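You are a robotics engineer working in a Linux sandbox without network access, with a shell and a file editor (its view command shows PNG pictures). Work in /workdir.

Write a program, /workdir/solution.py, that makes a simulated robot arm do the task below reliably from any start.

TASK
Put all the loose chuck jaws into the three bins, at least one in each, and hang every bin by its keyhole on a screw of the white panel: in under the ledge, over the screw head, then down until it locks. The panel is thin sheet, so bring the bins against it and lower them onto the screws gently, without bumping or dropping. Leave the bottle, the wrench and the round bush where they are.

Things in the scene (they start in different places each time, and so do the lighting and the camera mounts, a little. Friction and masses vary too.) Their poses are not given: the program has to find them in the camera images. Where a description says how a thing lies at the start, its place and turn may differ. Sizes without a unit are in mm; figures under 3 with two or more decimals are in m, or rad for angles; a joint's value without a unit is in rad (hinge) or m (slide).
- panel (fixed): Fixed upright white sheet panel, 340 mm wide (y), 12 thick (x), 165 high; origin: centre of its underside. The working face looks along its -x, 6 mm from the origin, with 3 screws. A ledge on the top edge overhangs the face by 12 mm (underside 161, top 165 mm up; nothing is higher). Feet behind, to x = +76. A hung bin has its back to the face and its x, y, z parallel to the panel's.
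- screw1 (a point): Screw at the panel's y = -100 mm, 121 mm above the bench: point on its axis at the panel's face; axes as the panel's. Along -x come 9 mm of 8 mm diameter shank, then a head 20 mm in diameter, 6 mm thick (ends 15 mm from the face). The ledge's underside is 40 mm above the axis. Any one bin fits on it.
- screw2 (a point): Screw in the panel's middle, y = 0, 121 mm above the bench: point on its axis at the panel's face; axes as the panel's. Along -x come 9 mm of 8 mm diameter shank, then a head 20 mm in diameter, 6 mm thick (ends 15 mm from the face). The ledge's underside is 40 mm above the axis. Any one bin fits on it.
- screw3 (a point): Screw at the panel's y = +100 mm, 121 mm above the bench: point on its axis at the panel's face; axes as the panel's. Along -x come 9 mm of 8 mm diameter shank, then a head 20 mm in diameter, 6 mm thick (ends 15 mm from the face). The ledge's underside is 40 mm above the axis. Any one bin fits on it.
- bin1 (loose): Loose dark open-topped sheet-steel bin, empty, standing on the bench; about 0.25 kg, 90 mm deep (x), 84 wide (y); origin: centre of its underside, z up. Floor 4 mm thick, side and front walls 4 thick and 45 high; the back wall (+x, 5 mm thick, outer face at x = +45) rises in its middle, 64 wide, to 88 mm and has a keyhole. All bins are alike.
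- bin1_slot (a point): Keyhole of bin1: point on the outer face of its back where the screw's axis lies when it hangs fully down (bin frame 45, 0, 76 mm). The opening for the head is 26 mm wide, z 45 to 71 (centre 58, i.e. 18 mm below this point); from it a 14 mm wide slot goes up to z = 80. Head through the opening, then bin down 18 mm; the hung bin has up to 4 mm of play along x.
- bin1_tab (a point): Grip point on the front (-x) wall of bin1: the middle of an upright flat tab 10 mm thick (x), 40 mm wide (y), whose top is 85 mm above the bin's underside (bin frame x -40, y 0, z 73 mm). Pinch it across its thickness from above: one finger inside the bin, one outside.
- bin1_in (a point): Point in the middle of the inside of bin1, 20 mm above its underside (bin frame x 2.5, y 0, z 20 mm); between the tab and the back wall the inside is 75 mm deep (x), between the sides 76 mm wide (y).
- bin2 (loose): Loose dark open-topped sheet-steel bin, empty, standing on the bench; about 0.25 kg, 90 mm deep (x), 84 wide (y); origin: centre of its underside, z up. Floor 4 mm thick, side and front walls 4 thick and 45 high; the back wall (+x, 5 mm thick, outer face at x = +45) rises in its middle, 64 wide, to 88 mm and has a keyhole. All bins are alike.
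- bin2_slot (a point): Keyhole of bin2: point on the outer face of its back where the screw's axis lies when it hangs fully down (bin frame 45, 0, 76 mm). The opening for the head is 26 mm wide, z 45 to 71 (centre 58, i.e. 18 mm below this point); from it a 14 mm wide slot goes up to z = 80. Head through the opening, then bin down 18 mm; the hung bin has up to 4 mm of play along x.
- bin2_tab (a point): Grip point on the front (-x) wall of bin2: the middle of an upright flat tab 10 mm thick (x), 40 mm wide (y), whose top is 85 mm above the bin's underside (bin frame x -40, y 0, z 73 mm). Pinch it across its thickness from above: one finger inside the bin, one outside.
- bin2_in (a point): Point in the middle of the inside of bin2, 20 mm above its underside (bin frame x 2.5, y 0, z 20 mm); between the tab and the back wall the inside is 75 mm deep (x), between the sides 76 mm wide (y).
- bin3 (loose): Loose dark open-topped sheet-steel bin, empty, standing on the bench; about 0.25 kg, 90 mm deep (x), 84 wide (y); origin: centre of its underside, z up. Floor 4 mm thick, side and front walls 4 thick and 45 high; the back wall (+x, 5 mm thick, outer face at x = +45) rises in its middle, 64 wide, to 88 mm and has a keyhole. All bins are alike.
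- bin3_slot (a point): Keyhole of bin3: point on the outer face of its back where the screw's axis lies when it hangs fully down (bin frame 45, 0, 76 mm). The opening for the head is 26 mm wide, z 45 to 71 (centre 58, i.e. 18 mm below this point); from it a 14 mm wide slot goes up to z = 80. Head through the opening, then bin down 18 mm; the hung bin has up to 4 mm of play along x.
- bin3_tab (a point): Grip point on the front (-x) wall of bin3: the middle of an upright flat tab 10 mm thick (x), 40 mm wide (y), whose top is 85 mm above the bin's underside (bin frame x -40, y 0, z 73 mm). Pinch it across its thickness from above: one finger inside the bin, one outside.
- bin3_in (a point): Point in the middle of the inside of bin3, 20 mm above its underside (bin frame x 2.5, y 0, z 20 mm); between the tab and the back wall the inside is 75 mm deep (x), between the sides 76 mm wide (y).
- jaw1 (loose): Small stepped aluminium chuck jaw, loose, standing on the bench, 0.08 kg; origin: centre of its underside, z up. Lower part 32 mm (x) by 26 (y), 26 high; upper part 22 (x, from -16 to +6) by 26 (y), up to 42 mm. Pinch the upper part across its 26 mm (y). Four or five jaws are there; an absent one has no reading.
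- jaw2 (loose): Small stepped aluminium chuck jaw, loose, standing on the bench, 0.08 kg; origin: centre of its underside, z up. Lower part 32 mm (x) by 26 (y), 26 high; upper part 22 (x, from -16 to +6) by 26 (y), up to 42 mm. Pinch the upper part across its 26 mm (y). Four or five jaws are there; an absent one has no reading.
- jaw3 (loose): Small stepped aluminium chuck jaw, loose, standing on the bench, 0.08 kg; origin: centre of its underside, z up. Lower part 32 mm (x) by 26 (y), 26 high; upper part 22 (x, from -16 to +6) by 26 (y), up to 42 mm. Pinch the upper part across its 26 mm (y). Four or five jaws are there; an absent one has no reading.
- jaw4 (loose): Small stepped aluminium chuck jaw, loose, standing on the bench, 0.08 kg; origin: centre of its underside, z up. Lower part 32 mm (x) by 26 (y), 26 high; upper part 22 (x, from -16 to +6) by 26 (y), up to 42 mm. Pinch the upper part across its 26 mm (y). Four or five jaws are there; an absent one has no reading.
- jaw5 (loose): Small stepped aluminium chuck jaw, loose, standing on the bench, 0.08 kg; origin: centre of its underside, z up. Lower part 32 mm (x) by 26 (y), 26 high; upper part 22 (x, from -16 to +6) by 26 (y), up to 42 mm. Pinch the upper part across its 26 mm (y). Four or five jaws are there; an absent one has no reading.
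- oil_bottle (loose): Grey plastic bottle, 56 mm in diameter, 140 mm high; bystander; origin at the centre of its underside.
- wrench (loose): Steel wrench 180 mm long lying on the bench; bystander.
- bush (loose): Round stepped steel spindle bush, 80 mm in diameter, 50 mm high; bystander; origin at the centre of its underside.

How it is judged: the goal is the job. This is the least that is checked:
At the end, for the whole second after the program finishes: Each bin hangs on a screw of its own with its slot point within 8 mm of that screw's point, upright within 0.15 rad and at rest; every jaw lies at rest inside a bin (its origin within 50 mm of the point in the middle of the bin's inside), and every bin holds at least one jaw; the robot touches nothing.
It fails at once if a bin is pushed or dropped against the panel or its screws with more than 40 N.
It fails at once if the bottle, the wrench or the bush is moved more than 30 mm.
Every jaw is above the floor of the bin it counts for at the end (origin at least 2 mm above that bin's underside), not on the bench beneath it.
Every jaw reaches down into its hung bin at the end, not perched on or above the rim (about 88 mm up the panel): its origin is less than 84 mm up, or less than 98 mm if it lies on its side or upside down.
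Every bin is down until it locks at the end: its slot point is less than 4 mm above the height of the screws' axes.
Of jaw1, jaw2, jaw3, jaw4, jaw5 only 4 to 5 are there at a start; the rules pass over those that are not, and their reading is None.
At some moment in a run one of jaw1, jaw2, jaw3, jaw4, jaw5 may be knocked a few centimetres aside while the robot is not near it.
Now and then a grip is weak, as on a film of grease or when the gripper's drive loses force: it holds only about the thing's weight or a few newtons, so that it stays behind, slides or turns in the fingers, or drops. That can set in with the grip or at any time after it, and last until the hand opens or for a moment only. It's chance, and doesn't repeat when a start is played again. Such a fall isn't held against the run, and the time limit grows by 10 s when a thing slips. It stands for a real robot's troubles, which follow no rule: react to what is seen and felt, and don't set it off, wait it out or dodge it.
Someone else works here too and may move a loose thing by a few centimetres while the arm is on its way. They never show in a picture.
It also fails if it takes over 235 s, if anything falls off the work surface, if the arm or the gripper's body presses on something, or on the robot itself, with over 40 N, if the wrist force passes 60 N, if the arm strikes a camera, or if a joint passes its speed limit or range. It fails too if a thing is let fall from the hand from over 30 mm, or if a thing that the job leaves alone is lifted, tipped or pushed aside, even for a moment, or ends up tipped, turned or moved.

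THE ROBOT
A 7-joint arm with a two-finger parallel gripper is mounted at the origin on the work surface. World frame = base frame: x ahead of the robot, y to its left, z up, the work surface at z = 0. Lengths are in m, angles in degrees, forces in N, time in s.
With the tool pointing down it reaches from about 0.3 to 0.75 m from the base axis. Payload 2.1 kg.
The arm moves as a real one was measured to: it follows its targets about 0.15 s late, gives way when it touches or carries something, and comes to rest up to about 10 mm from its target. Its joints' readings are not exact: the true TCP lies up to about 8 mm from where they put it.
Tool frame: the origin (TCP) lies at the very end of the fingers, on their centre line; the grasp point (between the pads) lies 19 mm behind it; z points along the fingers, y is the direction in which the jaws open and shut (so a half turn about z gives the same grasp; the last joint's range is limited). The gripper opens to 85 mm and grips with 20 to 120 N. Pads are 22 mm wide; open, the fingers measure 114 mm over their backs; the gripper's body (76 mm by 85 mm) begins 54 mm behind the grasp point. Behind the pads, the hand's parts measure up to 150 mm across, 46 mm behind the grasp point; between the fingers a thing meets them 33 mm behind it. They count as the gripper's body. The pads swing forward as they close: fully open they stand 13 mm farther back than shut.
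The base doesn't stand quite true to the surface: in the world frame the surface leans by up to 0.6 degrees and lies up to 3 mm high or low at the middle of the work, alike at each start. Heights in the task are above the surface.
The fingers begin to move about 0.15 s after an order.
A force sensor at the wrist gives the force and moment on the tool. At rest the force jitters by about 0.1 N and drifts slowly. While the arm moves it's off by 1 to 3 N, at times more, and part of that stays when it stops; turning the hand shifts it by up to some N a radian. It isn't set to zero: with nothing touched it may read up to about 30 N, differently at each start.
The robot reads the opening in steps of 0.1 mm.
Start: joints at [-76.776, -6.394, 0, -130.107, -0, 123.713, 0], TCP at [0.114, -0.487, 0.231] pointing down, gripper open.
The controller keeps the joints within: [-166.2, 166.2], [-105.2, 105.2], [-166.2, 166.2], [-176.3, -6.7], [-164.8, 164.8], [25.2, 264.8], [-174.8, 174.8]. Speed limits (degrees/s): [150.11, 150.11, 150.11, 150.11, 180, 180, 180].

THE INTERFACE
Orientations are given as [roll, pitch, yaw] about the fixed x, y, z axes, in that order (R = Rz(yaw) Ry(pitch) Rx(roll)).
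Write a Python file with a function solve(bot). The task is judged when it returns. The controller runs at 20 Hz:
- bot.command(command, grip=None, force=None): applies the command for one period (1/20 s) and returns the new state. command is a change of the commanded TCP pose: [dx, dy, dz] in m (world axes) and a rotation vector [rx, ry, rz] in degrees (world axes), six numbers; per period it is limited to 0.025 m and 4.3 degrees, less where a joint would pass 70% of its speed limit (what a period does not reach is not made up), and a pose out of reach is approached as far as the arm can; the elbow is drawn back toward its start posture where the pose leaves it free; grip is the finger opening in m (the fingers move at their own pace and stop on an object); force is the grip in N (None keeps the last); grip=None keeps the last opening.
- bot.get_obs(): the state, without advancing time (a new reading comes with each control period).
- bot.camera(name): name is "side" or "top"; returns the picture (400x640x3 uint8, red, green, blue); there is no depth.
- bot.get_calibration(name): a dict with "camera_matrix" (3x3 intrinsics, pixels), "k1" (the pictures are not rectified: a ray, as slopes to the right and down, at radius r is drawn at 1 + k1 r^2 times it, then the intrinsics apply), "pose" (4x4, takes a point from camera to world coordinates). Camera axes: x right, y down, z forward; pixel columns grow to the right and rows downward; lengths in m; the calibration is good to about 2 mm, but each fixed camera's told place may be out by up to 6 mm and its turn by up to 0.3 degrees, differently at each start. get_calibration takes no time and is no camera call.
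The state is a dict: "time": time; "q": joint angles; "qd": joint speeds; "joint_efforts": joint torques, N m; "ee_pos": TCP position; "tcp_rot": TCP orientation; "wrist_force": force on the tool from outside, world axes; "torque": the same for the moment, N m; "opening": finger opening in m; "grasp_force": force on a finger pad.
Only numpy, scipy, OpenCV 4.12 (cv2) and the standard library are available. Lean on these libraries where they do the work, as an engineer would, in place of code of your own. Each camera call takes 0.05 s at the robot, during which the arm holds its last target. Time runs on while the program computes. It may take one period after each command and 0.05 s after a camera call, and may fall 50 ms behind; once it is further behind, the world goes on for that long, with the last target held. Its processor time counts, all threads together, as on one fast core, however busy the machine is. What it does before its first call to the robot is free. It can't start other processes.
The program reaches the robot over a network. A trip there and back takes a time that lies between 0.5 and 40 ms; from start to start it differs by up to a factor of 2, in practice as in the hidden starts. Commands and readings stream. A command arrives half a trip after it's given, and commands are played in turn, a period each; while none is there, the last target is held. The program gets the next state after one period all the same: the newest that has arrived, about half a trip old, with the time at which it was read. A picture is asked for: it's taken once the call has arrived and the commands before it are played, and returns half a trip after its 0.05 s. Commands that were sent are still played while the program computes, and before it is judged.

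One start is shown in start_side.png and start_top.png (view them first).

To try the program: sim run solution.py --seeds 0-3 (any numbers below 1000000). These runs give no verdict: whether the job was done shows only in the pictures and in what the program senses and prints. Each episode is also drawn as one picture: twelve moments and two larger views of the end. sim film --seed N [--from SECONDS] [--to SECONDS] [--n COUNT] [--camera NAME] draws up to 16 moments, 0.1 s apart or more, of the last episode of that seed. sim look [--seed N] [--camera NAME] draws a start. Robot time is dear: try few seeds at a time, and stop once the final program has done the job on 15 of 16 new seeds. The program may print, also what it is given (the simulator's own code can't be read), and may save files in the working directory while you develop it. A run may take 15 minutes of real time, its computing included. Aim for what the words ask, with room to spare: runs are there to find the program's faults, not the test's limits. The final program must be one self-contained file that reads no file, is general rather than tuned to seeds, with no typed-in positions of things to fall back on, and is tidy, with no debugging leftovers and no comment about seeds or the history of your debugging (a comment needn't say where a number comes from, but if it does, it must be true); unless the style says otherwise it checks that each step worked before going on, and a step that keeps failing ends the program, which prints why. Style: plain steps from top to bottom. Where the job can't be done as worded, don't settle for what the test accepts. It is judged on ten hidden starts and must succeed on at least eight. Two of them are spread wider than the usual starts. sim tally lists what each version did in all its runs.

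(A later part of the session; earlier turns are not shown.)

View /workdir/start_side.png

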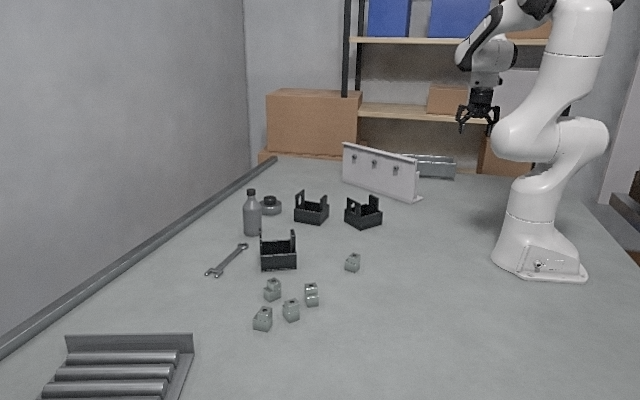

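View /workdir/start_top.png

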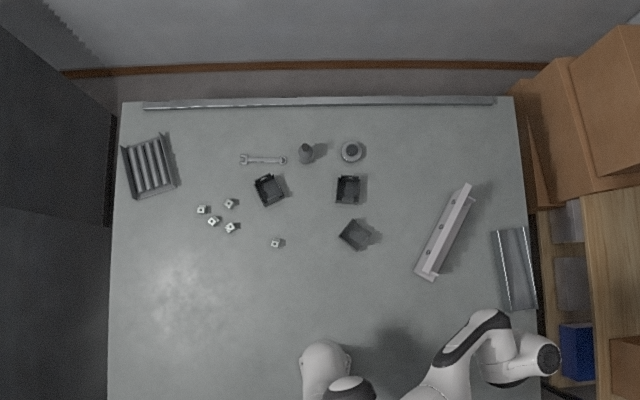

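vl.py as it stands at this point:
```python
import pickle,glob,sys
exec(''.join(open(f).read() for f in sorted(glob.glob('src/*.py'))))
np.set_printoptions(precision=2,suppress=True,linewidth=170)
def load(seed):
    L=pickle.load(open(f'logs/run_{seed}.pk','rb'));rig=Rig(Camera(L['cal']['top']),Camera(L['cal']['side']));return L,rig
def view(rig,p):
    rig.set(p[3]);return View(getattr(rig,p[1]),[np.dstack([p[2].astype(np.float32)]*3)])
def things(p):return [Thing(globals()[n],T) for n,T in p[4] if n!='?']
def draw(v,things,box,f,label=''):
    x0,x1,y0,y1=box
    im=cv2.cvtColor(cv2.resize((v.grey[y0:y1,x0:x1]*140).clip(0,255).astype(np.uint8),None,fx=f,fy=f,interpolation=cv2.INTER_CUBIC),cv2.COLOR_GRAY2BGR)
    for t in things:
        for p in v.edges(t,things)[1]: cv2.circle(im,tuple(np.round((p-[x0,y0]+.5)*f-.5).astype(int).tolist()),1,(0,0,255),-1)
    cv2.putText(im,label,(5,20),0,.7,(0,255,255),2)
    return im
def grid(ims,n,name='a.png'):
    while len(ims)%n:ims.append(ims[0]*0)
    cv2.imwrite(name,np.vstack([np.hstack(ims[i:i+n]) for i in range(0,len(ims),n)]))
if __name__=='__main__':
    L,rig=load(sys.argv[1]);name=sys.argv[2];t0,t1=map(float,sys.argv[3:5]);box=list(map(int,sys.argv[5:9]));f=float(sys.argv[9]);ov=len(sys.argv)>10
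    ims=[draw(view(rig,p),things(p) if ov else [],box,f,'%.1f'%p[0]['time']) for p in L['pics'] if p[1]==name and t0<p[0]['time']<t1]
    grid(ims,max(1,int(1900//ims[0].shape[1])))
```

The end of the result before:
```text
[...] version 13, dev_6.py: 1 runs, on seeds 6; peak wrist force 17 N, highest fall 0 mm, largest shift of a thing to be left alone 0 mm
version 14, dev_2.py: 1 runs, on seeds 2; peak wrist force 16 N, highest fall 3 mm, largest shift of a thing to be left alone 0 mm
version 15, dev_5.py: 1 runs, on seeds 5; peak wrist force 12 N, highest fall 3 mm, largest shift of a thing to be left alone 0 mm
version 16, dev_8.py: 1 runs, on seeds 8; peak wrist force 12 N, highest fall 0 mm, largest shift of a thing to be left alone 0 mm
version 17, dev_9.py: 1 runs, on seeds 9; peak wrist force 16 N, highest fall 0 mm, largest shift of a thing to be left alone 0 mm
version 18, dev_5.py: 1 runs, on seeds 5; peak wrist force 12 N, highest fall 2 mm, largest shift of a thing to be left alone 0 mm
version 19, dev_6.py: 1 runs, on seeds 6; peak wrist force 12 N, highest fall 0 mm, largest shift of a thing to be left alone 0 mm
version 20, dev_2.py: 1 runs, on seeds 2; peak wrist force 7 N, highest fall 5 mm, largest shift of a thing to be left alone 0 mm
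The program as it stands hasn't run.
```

```bash
cd /workdir; export OMP_NUM_THREADS=1; python vl.py 9 top 0 200 140 500 40 400 1.3
```

View /workdir/a.png

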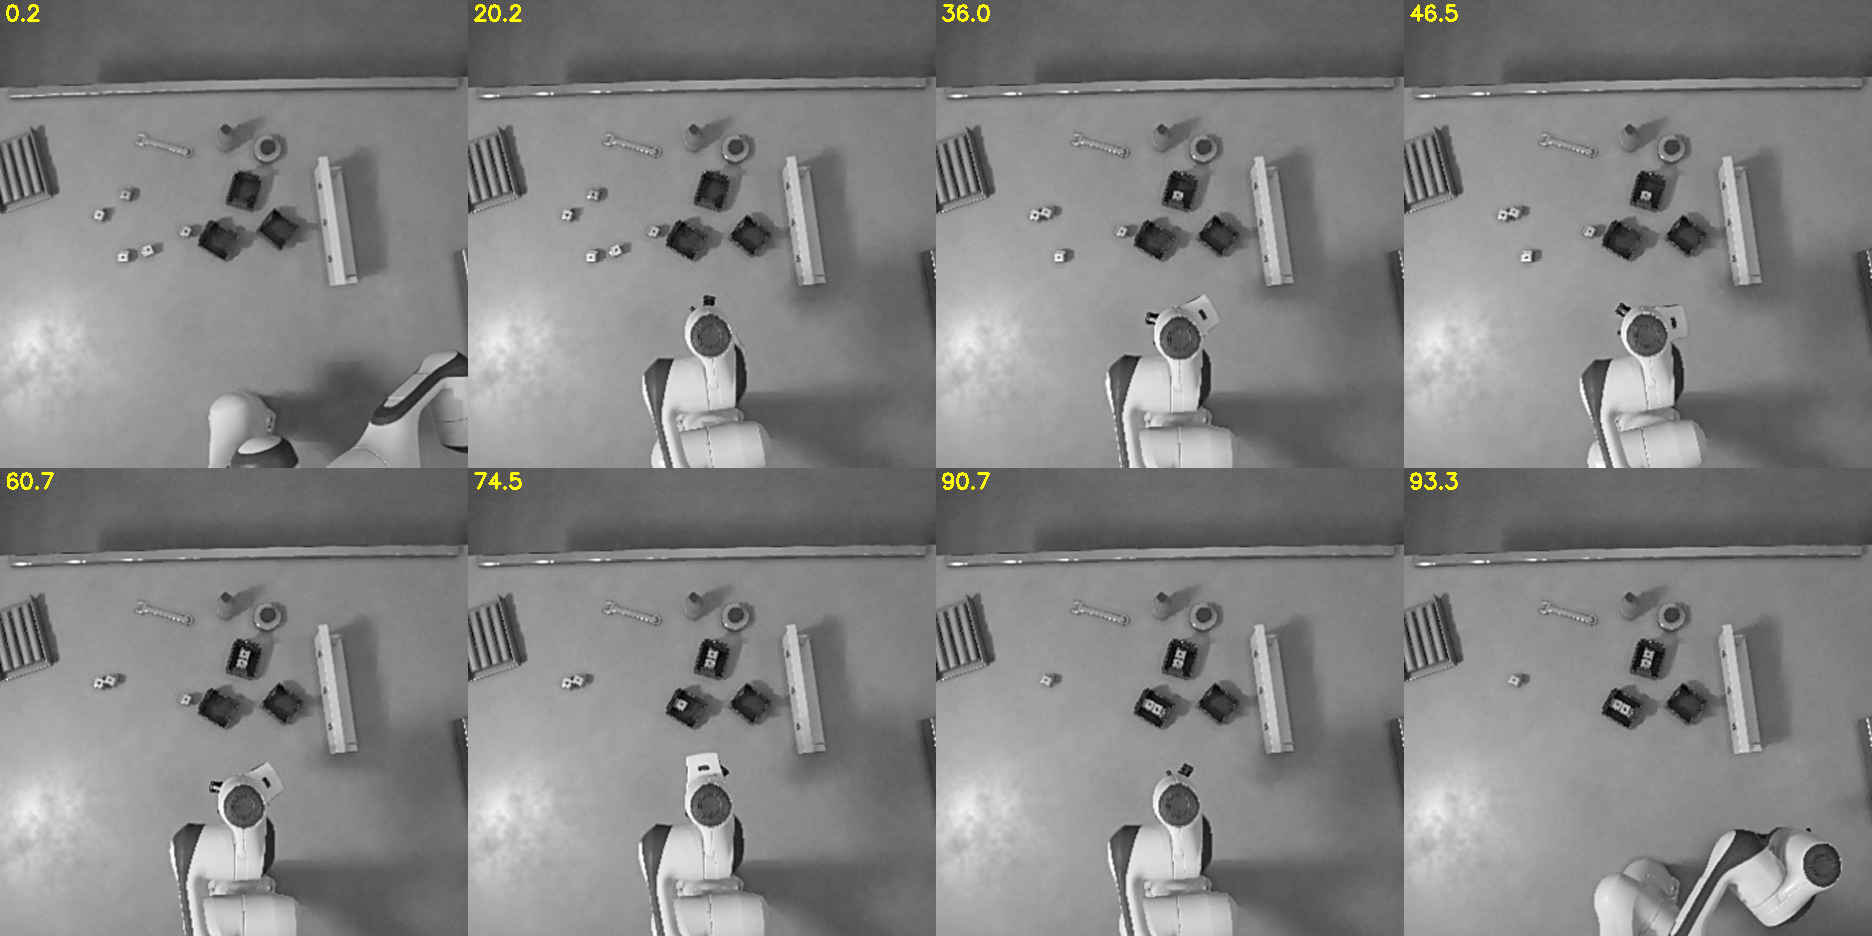

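```bash
cd /workdir; export OMP_NUM_THREADS=1; cat t6.py; cat > t7.py <<'E'
from vl import *
L,rig=load(sys.argv[1])
P=L['pics']
ims=[]
for i,p in enumerate(P):
    if p[1]!='top':continue
    top=view(rig,p);side=view(rig,P[i+1])
    grid_=bench_grid(JAW_HOLE[2], 2 * MM)
    depth = sample(blur(top.grey, 1.75) - blur(top.grey, 0.75), top.camera.project(grid_))
    m=(depth > 0.01) & (depth == cv2.dilate(depth, np.ones((7, 7))))
    holes = grid_[m];d=depth[m]
    middle = sample(top.grey, top.camera.project(holes))
    face = sample(top.grey, top.camera.project(holes[:, None] + ring(8.5 * MM)))
    around = sample(top.grey, top.camera.project(holes[:, None] + ring(30 * MM)))
    contrast = (np.sort(face, 1)[:, 1] - middle) / face.mean(1)
    lighter = face.mean(1) / np.median(around, 1)
    print(round(p[0]['time'],1))
    for h,a,b,c in zip(holes,d,contrast,lighter):
        if b>.18 and c>1.0 and h[1]>.1 and h[0]>.3 and np.hypot(*h[:2])<.8:
            hh=top.camera.at_height(top.dark_spot(top.camera.project(h), 1)[0], JAW_HOLE[2])[0]
            print('  ',h[:2],round(a,3),round(b,2),round(c,2),round(side.dark_spot(side.camera.project(hh),3.5)[1],3))
    ims.append(draw(top,[],(195,255,175,215),7));c=np.round(side.camera.project([.58,.38,.03])).astype(int)
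    ims.append(draw(side,[],(c[0]-30,c[0]+30,c[1]-20,c[1]+20),7))
grid(ims,4)
E
python t7.py 9
```

View /workdir/a.png

```text
from vl import *
import types
for s in sys.argv[1:]:
    L,rig=load(s);P=L['pics'];first=(view(rig,P[0]),view(rig,P[1]))
    for i,p in enumerate(P):
        if p[1]=='top' and p[4]:
            sc=Scene.__new__(Scene);sc.views=top,side=view(rig,p),view(rig,P[i+1]);th=things(p)
            arm=Arm.__new__(Arm);arm.state=p[0];arm.rig=rig;arm.held=None;arm.spread=30;sc.arm=arm
            sc.bins=[t for t in th if t.shape is BIN];sc.hung=[];sc.panel=[t for t in th if t.shape is PANEL][0];sc.bottle=th[-1]
            if i+2<len(P):sc.bins=[t for t in things(P[i+2]) if t.shape is BIN]
            out=[]
            for h in sc.holes():
                face=sample(top.grey,top.camera.project(h+ring(8.5*MM)));mid=sample(top.grey,top.camera.project(h[None]))[0];ar=sample(top.grey,top.camera.project(h+ring(30*MM)))
                c=(np.sort(face)[1]-mid)/face.mean();l=face.mean()/np.median(ar);cs=side.dark_spot(side.camera.project(h),3.5)[1];l2=face.mean()/np.percentile(ar,80)
                if c<.45 or l2<1.12 or cs<.08:out.append(np.r_[h[:2],c,l,l2,cs])
            grid=bench_grid(.03,3*MM);now,af=bright_blobs(top,grid),bright_blobs(first[0],grid)
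            pts=[(grid[c],now[c],af[c]) for c in peaks(now,40,10) if now[c]>.015 and sc.in_the_open(grid[c][None],.12)[0]]
            H=sc.holes()
            jw=[round(float(n),2) for g,n,a in pts if any(np.linalg.norm((g-h)[:2])<.025 for h in H)]
            ot=[np.r_[g[:2],n,a] for g,n,a in pts if not any(np.linalg.norm((g-h)[:2])<.025 for h in H) and n>2*a]
            print(s,round(p[0]['time']),len(H),*out,'| jaws',jw,'other',*ot)
0.2
   [0.46 0.26] 0.189 0.25 1.01 0.105
   [0.46 0.33] 0.303 0.61 1.46 0.219
   [0.48 0.26] 0.287 0.57 1.41 0.212
   [0.53 0.15] 0.274 0.61 1.28 0.169
   [0.58 0.4 ] 0.26 0.54 1.38 0.079
   [0.64 0.32] 0.219 0.48 1.2 0.12
   [0.78 0.15] 0.103 0.21 1.03 0.007
20.2
   [0.45 0.26] 0.22 0.22 1.01 0.111
   [0.45 0.33] 0.261 0.56 1.51 0.304
   [0.47 0.26] 0.288 0.54 1.42 0.428
   [0.52 0.15] 0.221 0.56 1.3 0.191
   [0.58 0.4 ] 0.372 0.68 1.38 0.252
   [0.63 0.32] 0.264 0.52 1.18 0.259
   [0.77 0.22] 0.11 0.18 1.0 0.007
   [0.77 0.16] 0.138 0.26 1.01 0.01
36.0
   [0.45 0.33] 0.262 0.56 1.53 0.304
   [0.52 0.15] 0.221 0.55 1.3 0.186
   [0.58 0.4 ] 0.368 0.67 1.36 0.242
   [0.58 0.37] 0.161 0.39 1.32 0.269
   [0.59 0.38] 0.413 0.62 1.06 0.18
   [0.77 0.16] 0.134 0.26 1.0 0.007
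46.5
   [0.45 0.33] 0.337 0.63 1.51 0.327
   [0.52 0.15] 0.222 0.55 1.3 0.184
   [0.58 0.4 ] 0.368 0.66 1.36 0.236
   [0.58 0.37] 0.16 0.4 1.33 0.265
   [0.59 0.38] 0.406 0.61 1.05 0.194
   [0.77 0.15] 0.135 0.3 1.01 0.009
60.7
   [0.52 0.15] 0.221 0.56 1.31 0.182
   [0.58 0.4 ] 0.369 0.67 1.35 0.239
   [0.58 0.37] 0.157 0.4 1.33 0.272
   [0.59 0.38] 0.416 0.63 1.06 0.184
   [0.77 0.16] 0.134 0.23 1.01 0.01
74.5
   [0.58 0.4 ] 0.359 0.64 1.35 0.245
   [0.58 0.37] 0.16 0.47 1.33 0.259
   [0.59 0.38] 0.421 0.63 1.06 0.188
90.7
   [0.58 0.37] 0.197 0.49 1.27 0.267
   [0.75 0.18] 0.128 0.19 1.15 0.004
   [0.76 0.19] 0.127 0.21 1.1 0.142
   [0.77 0.16] 0.138 0.27 1.02 0.01
93.3
   [0.58 0.37] 0.198 0.46 1.27 0.26
   [0.77 0.16] 0.135 0.28 1.02 0.006
```

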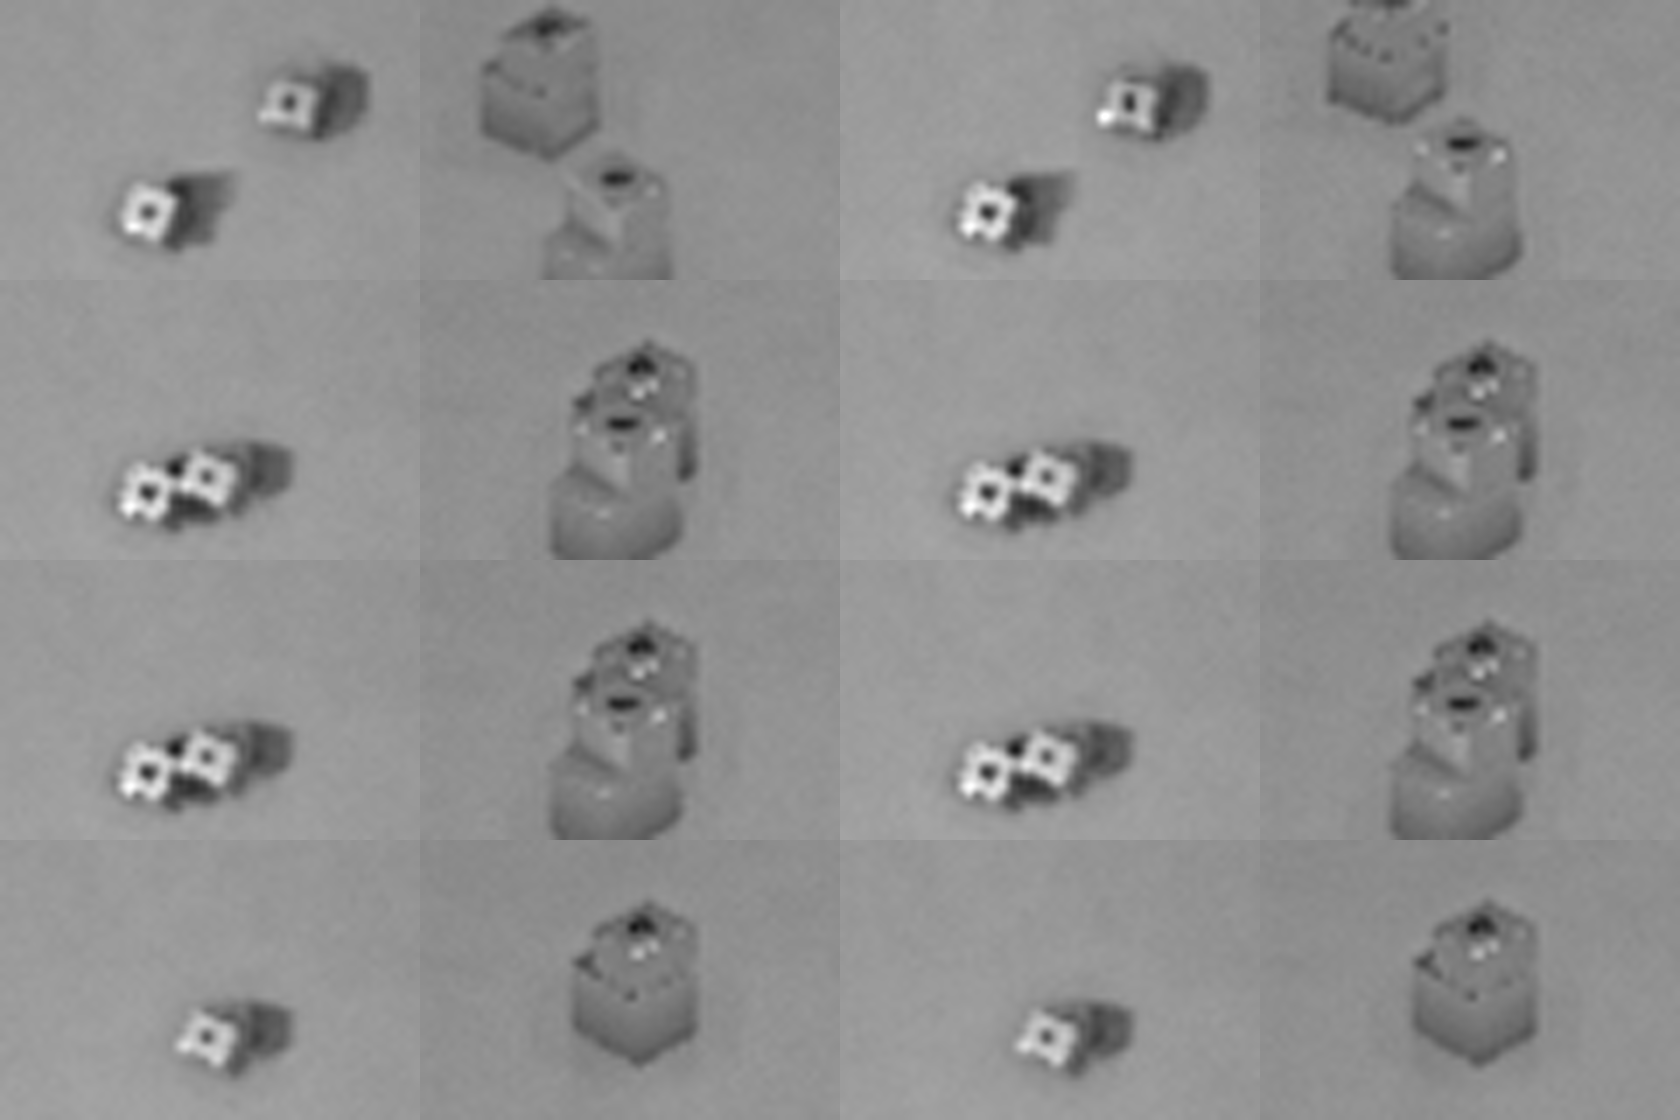

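```bash
cd /workdir; export OMP_NUM_THREADS=1; cat > t8.py <<'E'
from vl import *
for s in sys.argv[1:]:
    L,rig=load(s);P=L['pics']
    for i,p in enumerate(P):
        if p[1]!='top' or not p[4] or p[0]['time']<70:continue
        views=view(rig,p),view(rig,P[i+1]);th=things(p)
        panel=[t for t in th if t.shape is PANEL][0]
        for k,sc in enumerate(SCREWS):
            out=[]
            for z in (0,.005,.009,.018):
                h=Thing(BIN,raised(panel.T@sc@HUNG,z))
                others=[panel]+[t for t in th if t.shape is BIN and t.T[2,3]>.02 and apart(t.T,h.T)>.04]
                out.append(fit(h,views,others,spread=(1*MM,3*MM,0,2*DEG,0,0)))
                h=Thing(BIN,raised(panel.T@sc@HUNG,z))
                out.append(fit(h,views[1:],others,spread=(1*MM,3*MM,0,2*DEG,0,0)))
            if out[0]>.3:print(s,round(p[0]['time']),k,np.array(out[::2]),np.array(out[1::2]))
E
ls logs; python t8.py 0 2 3 5 6 7 8
```

```text
out_0.txt
out_2.txt
out_3.txt
out_5.txt
out_6.txt
out_7.txt
out_8.txt
out_9.txt
run_0.pk
run_2.pk
run_3.pk
run_5.pk
run_6.pk
run_7.pk
run_8.pk
run_9.pk
tip.txt
0 99 0 [0.89 0.6  0.53 0.49] [0.83 0.72 0.31 0.21]
0 116 0 [0.56 0.48 0.39 0.33] [0.39 0.31 0.15 0.09]
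0 116 1 [0.79 0.5  0.45 0.4 ] [0.92 0.74 0.34 0.26]
0 131 0 [0.61 0.54 0.44 0.41] [0.38 0.31 0.18 0.11]
0 131 1 [0.82 0.49 0.43 0.42] [0.97 0.7  0.35 0.23]
0 147 0 [0.63 0.55 0.44 0.4 ] [0.47 0.36 0.15 0.11]
0 147 1 [0.47 0.38 0.36 0.31] [0.44 0.28 0.19 0.12]
0 147 2 [0.87 0.58 0.47 0.4 ] [1.   0.8  0.33 0.27]
2 124 0 [0.84 0.56 0.54 0.48] [0.83 0.61 0.33 0.21]
2 143 0 [0.69 0.51 0.5  0.48] [0.62 0.36 0.32 0.22]
2 143 1 [0.88 0.58 0.51 0.49] [1.   0.7  0.34 0.28]
2 163 0 [0.77 0.57 0.53 0.49] [0.69 0.43 0.27 0.17]
2 163 1 [0.59 0.42 0.35 0.32] [0.54 0.29 0.17 0.14]
2 163 2 [0.9  0.58 0.53 0.44] [0.94 0.7  0.36 0.25]
3 126 1 [0.88 0.76 0.63 0.6 ] [0.8  0.67 0.47 0.35]
3 144 1 [0.61 0.6  0.57 0.49] [0.53 0.43 0.36 0.22]
3 144 2 [0.69 0.58 0.44 0.41] [0.65 0.63 0.31 0.23]
3 154 1 [0.63 0.59 0.57 0.45] [0.53 0.44 0.39 0.23]
3 154 2 [0.69 0.58 0.45 0.41] [0.66 0.61 0.33 0.23]
3 172 0 [0.7  0.64 0.63 0.6 ] [0.68 0.56 0.52 0.5 ]
3 172 1 [0.56 0.56 0.52 0.43] [0.45 0.42 0.4  0.28]
3 172 2 [0.69 0.59 0.44 0.41] [0.65 0.62 0.31 0.22]
5 98 0 [0.7  0.74 0.57 0.45] [0.67 0.7  0.6  0.31]
5 108 0 [0.7  0.75 0.57 0.48] [0.7  0.73 0.59 0.31]
5 125 0 [0.71 0.79 0.59 0.5 ] [0.73 0.75 0.64 0.36]
5 125 1 [0.9  0.83 0.73 0.6 ] [0.87 0.82 0.66 0.49]
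5 142 0 [0.71 0.77 0.58 0.48] [0.74 0.75 0.65 0.4 ]
5 142 1 [0.88 0.79 0.7  0.58] [0.83 0.83 0.68 0.49]
5 142 2 [0.8  0.85 0.81 0.66] [0.75 0.79 0.76 0.54]
6 99 2 [0.78 0.66 0.53 0.46] [0.79 0.65 0.41 0.21]
6 109 2 [0.79 0.66 0.53 0.48] [0.77 0.65 0.46 0.22]
6 126 1 [0.6  0.5  0.44 0.4 ] [0.61 0.56 0.47 0.33]
6 126 2 [0.52 0.43 0.4  0.33] [0.5  0.39 0.34 0.18]
6 143 0 [0.53 0.46 0.45 0.46] [0.45 0.31 0.3  0.31]
6 143 1 [0.47 0.43 0.42 0.41] [0.28 0.27 0.25 0.16]
6 143 2 [0.56 0.48 0.45 0.35] [0.59 0.49 0.45 0.2 ]
7 112 1 [0.68 0.67 0.64 0.56] [0.71 0.69 0.64 0.48]
7 131 1 [0.6  0.54 0.54 0.48] [0.63 0.59 0.54 0.47]
7 131 2 [0.67 0.56 0.46 0.41] [0.62 0.46 0.38 0.37]
7 148 0 [0.53 0.51 0.48 0.44] [0.53 0.5  0.46 0.39]
7 148 1 [0.42 0.4  0.39 0.4 ] [0.47 0.43 0.41 0.34]
7 148 2 [0.68 0.55 0.5  0.39] [0.64 0.48 0.34 0.35]
8 161 0 [0.71 0.55 0.54 0.41] [0.55 0.39 0.35 0.2 ]
8 179 0 [0.4  0.39 0.38 0.26] [0.25 0.19 0.23 0.09]
8 179 1 [0.64 0.46 0.39 0.33] [0.72 0.38 0.28 0.21]
```

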